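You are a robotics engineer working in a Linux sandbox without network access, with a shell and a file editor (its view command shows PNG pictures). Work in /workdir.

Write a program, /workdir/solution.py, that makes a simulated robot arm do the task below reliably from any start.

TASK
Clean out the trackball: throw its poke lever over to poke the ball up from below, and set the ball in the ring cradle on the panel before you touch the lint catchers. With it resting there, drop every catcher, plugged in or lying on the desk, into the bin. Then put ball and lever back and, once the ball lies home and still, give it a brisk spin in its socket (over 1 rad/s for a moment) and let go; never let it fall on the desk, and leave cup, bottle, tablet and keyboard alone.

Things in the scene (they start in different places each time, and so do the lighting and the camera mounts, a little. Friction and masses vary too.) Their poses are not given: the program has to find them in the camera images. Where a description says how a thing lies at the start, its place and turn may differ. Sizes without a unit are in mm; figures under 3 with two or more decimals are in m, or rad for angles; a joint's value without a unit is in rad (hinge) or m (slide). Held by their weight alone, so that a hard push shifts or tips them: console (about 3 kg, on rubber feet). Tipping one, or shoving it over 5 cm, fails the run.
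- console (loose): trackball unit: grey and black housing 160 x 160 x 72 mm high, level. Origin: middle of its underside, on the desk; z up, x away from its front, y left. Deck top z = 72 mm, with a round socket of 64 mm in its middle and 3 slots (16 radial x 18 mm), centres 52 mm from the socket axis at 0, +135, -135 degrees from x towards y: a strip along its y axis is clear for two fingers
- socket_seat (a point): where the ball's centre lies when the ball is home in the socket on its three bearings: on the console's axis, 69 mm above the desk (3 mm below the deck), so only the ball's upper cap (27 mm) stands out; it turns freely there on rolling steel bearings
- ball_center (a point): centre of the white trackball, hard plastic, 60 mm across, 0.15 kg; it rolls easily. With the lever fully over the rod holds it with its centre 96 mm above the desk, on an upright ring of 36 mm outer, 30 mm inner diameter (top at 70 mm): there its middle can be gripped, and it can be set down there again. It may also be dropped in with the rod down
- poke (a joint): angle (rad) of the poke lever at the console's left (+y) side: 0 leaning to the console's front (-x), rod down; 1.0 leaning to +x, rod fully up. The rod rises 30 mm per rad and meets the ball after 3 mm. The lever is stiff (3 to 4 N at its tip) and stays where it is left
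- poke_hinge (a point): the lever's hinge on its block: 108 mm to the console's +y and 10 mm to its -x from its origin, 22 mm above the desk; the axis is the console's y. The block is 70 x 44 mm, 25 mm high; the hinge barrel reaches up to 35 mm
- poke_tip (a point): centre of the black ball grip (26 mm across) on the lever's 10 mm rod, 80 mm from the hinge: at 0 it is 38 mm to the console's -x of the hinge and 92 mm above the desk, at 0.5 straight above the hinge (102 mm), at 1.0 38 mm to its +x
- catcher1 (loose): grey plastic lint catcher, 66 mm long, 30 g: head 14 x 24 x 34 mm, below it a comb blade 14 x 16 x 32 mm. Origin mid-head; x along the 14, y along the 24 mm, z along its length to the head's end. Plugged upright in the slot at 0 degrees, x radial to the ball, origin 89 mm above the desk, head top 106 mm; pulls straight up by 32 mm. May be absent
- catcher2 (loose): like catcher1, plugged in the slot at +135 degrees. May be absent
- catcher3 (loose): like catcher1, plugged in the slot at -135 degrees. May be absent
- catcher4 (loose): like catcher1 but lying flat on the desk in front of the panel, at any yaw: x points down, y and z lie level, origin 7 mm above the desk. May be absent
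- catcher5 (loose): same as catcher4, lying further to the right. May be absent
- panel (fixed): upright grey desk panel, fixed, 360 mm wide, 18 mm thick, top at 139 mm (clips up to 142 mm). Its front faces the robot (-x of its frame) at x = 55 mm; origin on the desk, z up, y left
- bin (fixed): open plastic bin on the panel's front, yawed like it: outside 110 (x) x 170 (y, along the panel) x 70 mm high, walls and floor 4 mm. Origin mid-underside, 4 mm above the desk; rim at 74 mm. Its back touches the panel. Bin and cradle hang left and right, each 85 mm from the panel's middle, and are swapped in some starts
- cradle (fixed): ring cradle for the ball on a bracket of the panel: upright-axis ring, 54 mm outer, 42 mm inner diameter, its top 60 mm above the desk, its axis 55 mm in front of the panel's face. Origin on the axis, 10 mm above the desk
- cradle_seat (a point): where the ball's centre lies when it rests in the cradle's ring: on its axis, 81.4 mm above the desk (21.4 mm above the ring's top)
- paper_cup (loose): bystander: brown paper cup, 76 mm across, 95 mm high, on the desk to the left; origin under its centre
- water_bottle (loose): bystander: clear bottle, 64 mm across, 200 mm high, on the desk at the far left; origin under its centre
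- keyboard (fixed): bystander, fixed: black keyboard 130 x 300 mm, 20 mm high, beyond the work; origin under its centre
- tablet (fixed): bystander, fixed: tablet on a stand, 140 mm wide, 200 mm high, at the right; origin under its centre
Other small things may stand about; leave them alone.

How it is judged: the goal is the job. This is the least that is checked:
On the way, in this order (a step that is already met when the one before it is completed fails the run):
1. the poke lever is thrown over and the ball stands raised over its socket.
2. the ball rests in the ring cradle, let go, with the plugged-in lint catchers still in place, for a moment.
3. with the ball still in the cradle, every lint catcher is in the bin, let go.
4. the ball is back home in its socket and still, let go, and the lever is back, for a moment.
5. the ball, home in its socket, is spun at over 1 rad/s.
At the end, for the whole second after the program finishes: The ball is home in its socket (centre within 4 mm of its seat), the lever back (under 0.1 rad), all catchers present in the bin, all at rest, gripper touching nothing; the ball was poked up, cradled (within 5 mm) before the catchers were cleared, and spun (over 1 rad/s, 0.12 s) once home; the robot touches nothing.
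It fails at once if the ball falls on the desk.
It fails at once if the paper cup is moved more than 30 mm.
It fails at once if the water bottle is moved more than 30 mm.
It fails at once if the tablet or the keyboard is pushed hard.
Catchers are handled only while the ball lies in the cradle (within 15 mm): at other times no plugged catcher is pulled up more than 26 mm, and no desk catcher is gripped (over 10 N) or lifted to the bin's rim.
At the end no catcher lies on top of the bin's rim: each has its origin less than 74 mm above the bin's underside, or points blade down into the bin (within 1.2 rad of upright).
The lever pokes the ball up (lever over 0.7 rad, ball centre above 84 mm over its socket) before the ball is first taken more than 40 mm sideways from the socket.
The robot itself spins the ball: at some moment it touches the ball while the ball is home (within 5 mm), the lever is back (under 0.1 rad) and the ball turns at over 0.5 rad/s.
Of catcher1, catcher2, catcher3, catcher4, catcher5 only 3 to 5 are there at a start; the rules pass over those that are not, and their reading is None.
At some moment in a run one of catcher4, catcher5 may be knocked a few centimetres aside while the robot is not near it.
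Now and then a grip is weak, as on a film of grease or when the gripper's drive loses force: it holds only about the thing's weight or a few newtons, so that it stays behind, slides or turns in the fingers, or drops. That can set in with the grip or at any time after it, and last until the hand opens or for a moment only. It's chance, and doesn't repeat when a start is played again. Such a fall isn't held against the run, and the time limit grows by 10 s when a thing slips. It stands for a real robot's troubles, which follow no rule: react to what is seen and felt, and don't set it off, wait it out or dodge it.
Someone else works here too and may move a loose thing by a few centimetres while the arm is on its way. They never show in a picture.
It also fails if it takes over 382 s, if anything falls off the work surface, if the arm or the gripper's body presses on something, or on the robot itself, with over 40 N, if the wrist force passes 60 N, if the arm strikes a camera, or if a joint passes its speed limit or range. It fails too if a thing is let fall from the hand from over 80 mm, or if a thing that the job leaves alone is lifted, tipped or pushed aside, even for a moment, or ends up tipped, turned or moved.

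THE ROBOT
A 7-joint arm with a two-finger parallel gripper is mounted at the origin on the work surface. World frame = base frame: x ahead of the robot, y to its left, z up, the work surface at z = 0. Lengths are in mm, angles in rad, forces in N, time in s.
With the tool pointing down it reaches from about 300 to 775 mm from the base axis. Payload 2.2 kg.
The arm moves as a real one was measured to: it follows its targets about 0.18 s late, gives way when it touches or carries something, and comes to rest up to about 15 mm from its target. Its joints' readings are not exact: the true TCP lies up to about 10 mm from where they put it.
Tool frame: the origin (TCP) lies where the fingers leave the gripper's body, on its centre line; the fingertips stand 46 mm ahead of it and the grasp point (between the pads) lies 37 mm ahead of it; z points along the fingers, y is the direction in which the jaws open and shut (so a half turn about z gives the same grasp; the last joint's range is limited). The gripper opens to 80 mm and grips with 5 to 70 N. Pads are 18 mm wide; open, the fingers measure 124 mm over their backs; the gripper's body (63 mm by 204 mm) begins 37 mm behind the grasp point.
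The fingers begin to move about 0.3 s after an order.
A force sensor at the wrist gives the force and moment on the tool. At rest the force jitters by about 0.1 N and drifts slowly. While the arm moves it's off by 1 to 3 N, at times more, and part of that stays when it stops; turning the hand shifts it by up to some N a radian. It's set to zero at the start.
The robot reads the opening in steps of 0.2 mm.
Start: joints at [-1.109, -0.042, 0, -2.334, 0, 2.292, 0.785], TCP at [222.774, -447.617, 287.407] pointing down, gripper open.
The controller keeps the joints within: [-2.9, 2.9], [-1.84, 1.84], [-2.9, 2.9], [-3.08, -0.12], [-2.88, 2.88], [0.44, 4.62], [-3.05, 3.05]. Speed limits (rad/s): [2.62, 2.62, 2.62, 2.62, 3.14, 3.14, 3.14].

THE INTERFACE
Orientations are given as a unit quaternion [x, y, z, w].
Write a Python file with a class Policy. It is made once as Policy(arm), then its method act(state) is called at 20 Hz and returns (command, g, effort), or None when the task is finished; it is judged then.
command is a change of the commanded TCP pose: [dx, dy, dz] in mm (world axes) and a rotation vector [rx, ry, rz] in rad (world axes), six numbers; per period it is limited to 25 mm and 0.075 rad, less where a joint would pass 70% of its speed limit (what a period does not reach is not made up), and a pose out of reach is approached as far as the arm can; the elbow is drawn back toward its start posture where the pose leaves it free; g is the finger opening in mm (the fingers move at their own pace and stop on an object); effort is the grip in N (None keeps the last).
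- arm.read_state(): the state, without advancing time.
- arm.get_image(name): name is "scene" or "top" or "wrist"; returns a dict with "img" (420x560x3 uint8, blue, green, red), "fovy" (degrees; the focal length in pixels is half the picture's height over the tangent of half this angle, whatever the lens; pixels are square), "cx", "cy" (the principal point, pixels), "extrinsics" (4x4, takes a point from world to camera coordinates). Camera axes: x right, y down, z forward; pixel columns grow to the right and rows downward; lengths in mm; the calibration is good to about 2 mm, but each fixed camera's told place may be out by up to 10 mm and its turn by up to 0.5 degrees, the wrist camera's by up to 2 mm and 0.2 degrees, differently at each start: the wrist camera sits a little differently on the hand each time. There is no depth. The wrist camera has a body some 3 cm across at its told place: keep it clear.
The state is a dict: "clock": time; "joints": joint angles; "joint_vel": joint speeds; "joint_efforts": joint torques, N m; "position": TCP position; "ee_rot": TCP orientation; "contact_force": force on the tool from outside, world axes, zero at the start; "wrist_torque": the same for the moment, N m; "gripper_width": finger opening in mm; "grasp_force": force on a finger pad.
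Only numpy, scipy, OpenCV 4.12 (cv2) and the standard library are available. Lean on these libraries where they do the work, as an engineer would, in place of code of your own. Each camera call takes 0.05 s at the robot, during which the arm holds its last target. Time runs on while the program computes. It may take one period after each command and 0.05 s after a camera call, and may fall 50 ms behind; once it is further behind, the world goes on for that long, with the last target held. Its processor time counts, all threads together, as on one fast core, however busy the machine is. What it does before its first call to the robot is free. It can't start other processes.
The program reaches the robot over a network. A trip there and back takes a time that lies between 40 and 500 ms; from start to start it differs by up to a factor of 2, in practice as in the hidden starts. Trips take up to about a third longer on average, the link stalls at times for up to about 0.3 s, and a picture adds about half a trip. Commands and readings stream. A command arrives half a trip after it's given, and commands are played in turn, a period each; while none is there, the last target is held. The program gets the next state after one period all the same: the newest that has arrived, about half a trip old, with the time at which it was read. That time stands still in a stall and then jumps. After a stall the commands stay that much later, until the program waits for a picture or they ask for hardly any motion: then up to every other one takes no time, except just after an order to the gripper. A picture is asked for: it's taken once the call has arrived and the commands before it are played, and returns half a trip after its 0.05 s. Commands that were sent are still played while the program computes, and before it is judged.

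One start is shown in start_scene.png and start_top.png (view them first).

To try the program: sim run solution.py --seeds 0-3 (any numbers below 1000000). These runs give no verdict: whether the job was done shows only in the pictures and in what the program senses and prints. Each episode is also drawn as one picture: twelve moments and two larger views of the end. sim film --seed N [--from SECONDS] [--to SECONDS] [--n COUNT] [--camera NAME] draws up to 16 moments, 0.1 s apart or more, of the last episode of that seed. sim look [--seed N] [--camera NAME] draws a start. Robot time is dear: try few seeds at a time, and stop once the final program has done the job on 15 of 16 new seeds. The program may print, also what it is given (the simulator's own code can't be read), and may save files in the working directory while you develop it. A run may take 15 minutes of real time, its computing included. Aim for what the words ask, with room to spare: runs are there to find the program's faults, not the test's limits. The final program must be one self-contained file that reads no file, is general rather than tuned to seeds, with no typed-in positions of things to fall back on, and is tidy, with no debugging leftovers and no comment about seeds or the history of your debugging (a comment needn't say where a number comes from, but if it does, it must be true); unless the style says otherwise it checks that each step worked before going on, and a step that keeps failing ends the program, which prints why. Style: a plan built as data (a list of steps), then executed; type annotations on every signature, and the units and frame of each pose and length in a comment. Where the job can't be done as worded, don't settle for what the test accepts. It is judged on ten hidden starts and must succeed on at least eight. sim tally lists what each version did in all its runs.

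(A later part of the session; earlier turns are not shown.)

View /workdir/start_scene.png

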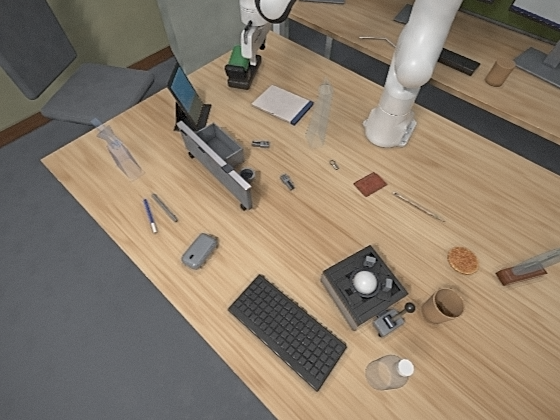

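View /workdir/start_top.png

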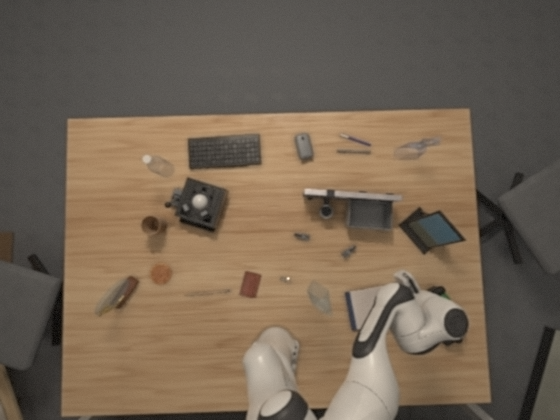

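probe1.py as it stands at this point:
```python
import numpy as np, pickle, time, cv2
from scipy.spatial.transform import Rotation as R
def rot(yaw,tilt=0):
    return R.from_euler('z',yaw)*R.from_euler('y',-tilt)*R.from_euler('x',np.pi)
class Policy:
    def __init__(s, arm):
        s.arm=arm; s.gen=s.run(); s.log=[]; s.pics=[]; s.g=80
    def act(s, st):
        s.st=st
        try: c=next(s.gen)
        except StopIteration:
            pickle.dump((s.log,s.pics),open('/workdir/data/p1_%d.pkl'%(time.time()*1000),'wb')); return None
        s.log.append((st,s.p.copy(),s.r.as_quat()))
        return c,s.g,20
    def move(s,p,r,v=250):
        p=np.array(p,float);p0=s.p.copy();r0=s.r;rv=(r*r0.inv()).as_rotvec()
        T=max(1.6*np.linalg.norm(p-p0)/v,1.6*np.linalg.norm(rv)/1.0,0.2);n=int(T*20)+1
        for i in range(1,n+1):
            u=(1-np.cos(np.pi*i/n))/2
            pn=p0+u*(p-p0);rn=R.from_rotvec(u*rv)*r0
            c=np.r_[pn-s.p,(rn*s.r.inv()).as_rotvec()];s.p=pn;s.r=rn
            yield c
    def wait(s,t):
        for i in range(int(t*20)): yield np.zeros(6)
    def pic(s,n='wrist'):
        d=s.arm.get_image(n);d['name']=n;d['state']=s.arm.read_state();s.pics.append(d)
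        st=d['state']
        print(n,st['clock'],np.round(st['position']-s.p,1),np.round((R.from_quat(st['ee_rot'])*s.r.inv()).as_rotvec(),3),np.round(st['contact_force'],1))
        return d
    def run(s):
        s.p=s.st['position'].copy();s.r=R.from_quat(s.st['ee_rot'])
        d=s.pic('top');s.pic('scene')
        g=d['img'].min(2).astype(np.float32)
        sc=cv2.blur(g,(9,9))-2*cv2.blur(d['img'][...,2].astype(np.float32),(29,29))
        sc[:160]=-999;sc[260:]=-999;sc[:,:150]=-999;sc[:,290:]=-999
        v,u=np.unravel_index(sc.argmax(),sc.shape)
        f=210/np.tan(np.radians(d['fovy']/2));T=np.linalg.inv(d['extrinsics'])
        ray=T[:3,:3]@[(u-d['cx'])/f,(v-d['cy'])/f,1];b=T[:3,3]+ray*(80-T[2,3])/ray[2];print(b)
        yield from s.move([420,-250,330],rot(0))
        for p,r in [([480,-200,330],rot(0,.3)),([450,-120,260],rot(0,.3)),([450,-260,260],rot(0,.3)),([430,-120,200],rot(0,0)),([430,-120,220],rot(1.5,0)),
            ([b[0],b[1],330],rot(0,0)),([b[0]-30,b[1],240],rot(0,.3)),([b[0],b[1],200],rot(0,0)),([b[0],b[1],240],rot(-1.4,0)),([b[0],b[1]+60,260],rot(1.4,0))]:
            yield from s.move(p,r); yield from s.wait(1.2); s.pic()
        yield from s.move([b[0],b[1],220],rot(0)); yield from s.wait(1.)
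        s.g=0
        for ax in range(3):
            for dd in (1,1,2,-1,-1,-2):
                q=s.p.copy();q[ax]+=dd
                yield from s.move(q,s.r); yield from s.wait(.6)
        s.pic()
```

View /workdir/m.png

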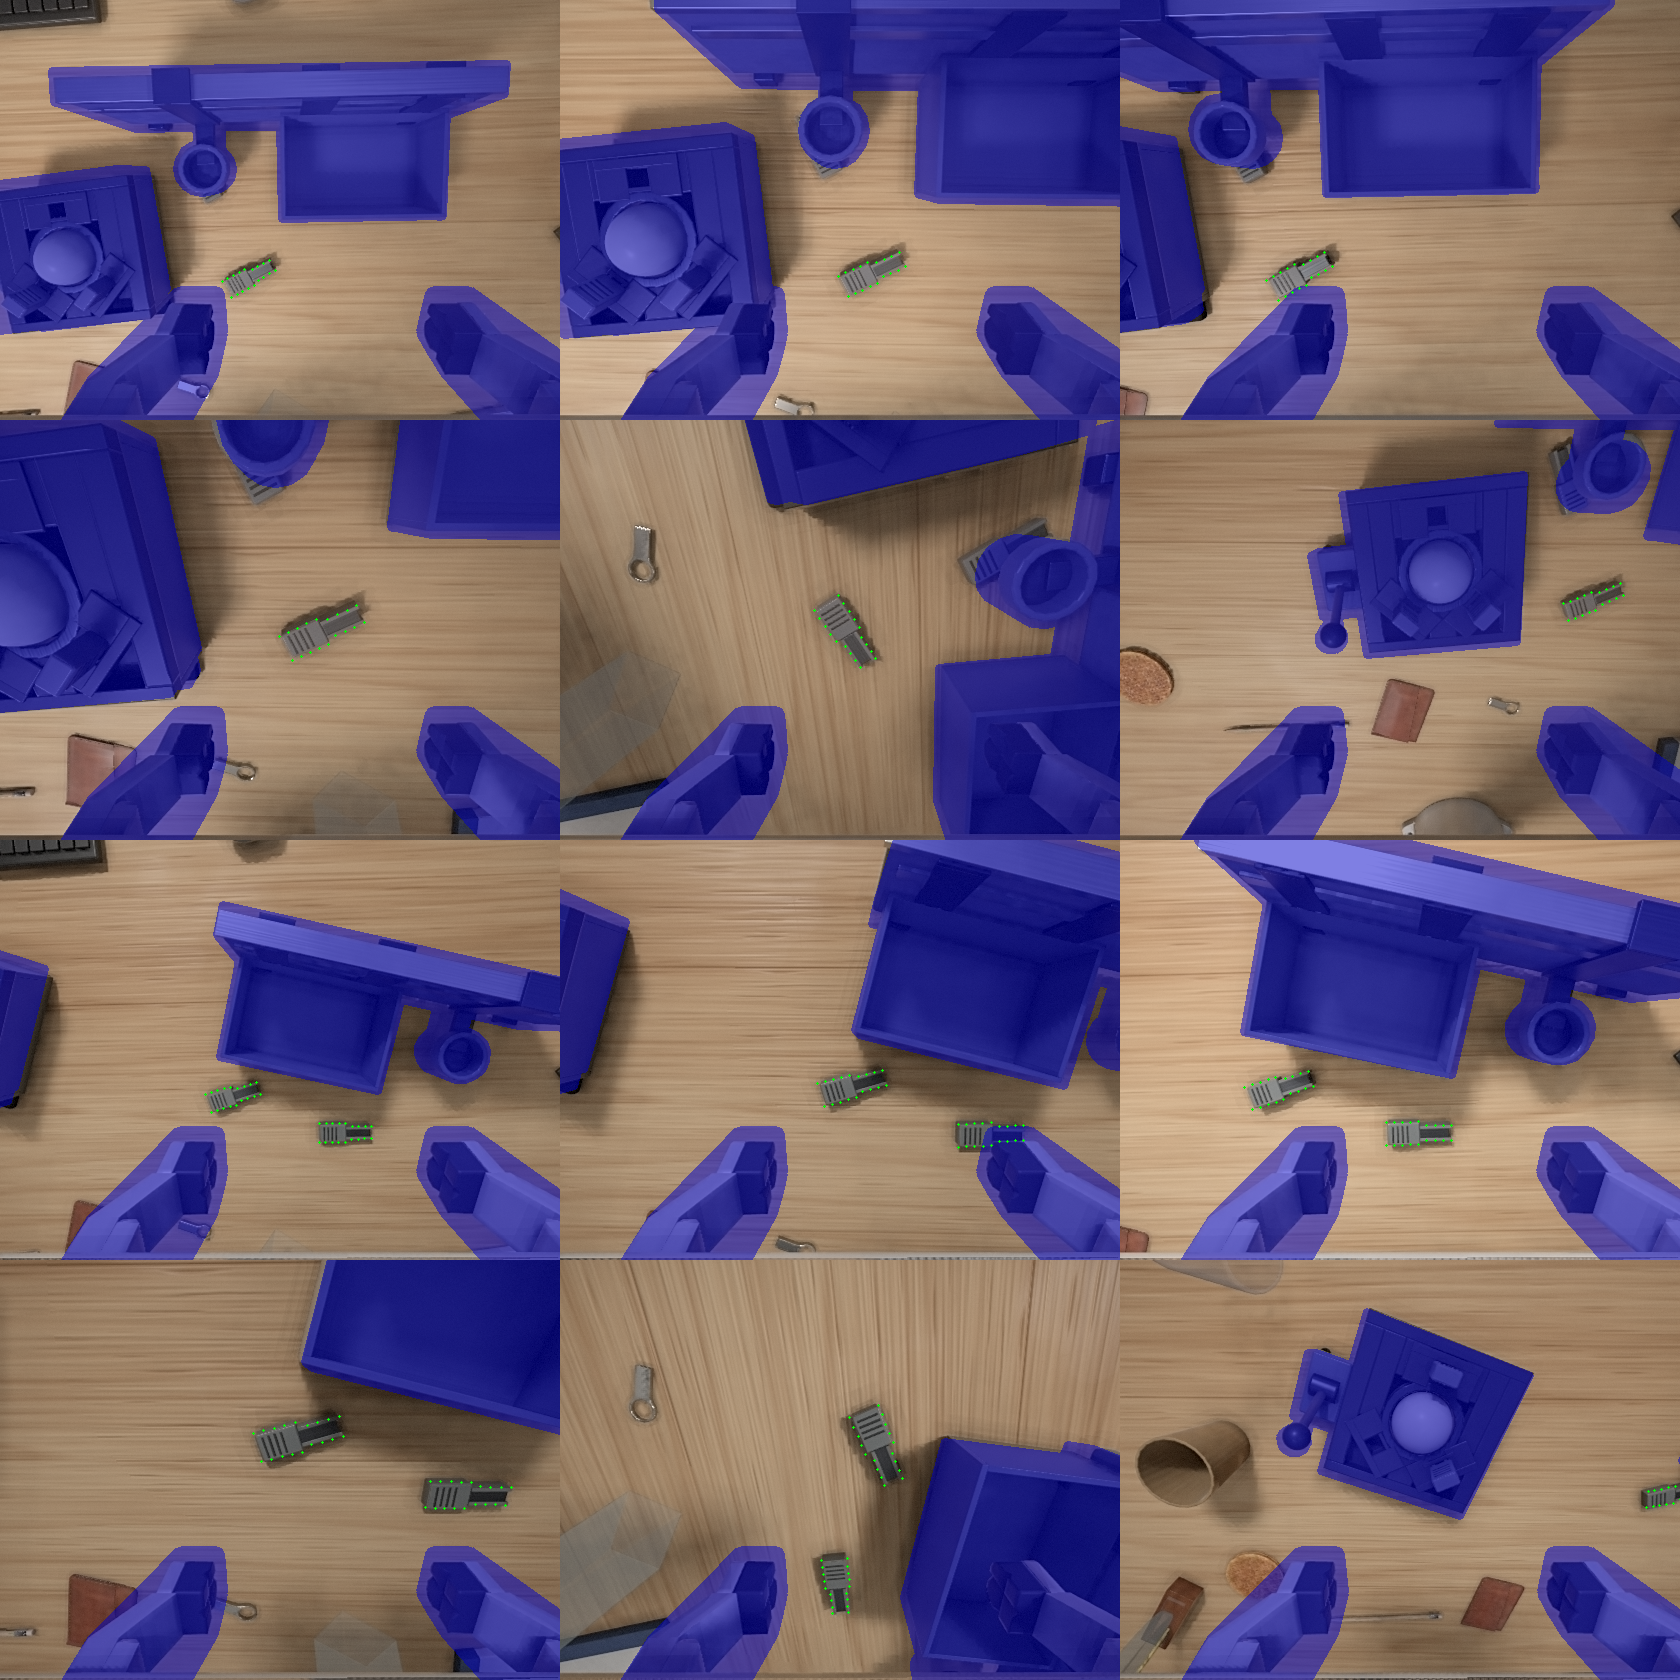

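```bash
cd /workdir; cat > probe3.py <<'E'
E
python3 - <<'E'
s=open('/workdir/probe1.py').read()
s=s[:s.index("        d=s.pic('top')")].replace('p1_','p3_')
s+='''        yield from s.move([420,-250,300],rot(0))
        for p,r in [([400,-130,130],rot(0,1.0)),([440,-60,170],rot(0,.75)),([500,-40,200],rot(0,.3))]:
            yield from s.move(p,r); yield from s.wait(.8); s.pic()
'''
open('/workdir/probe3.py','w').write(s)
E
sim run probe3.py --seeds 1-1; cat > t5.py <<'E'
DBG=print
exec(open('part1.py').read()+open('part2.py').read())
import pickle,glob
P=pickle.load(open(glob.glob('data/p3*')[0],'rb'))[1]+[pickle.load(open(sorted(glob.glob('data/p1*'))[0],'rb'))[1][k] for k in (6,8,12)]
p=Frame(np.array([553.5,-181,3.5]),.01);o=[]
for d in P:
    v=View(d);c=v.project(p.to_world([0,85,35])).round().astype(int);c=np.clip(c,70,[490,350])
    im=cv2.resize((255*(d['img']/255)**.7).astype(np.uint8),None,fx=4,fy=4,interpolation=cv2.INTER_CUBIC)
    t=np.arange(0,6.28,.3)
    for z,col in((60,(0,0,255)),(45,(0,255,0)),(10,(255,0,0))):
        for q in v.project(p.to_world(np.c_[27*np.cos(t),85+27*np.sin(t),0*t+z])):cv2.circle(im,(int(q[0]*4+2),int(q[1]*4+2)),1,col,-1)
    o.append(im[4*c[1]-280:4*c[1]+280,4*c[0]-280:4*c[0]+280])
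cv2.imwrite('m.png',np.vstack([np.hstack(o[:3]),np.hstack(o[3:])]))
E
python3 t5.py
```

View /workdir/m.png

```text
seed 1: ran (9.21 s)
  peaks (forces smoothed over 0.04 s; joint_speed as a share of its limit): {'wrist_N': 1.67, 'joint_speed': 0.73}
  printed:
    wrist 4.4333 [  1.3 -31.5  45.9] [0.018 0.258 0.017] [-0.6  1.3  0.6]
    wrist 6.0667 [  3.3 -46.4  33.3] [0.019 0.212 0.021] [-0.2  1.2  0.6]
    wrist 7.8583 [-22.4 -54.7  22.7] [0.028 0.013 0.023] [0.1 1.3 0.3]
seed 1 drawn, picture: /workdir/pics/film_30_1.png
1 run
```

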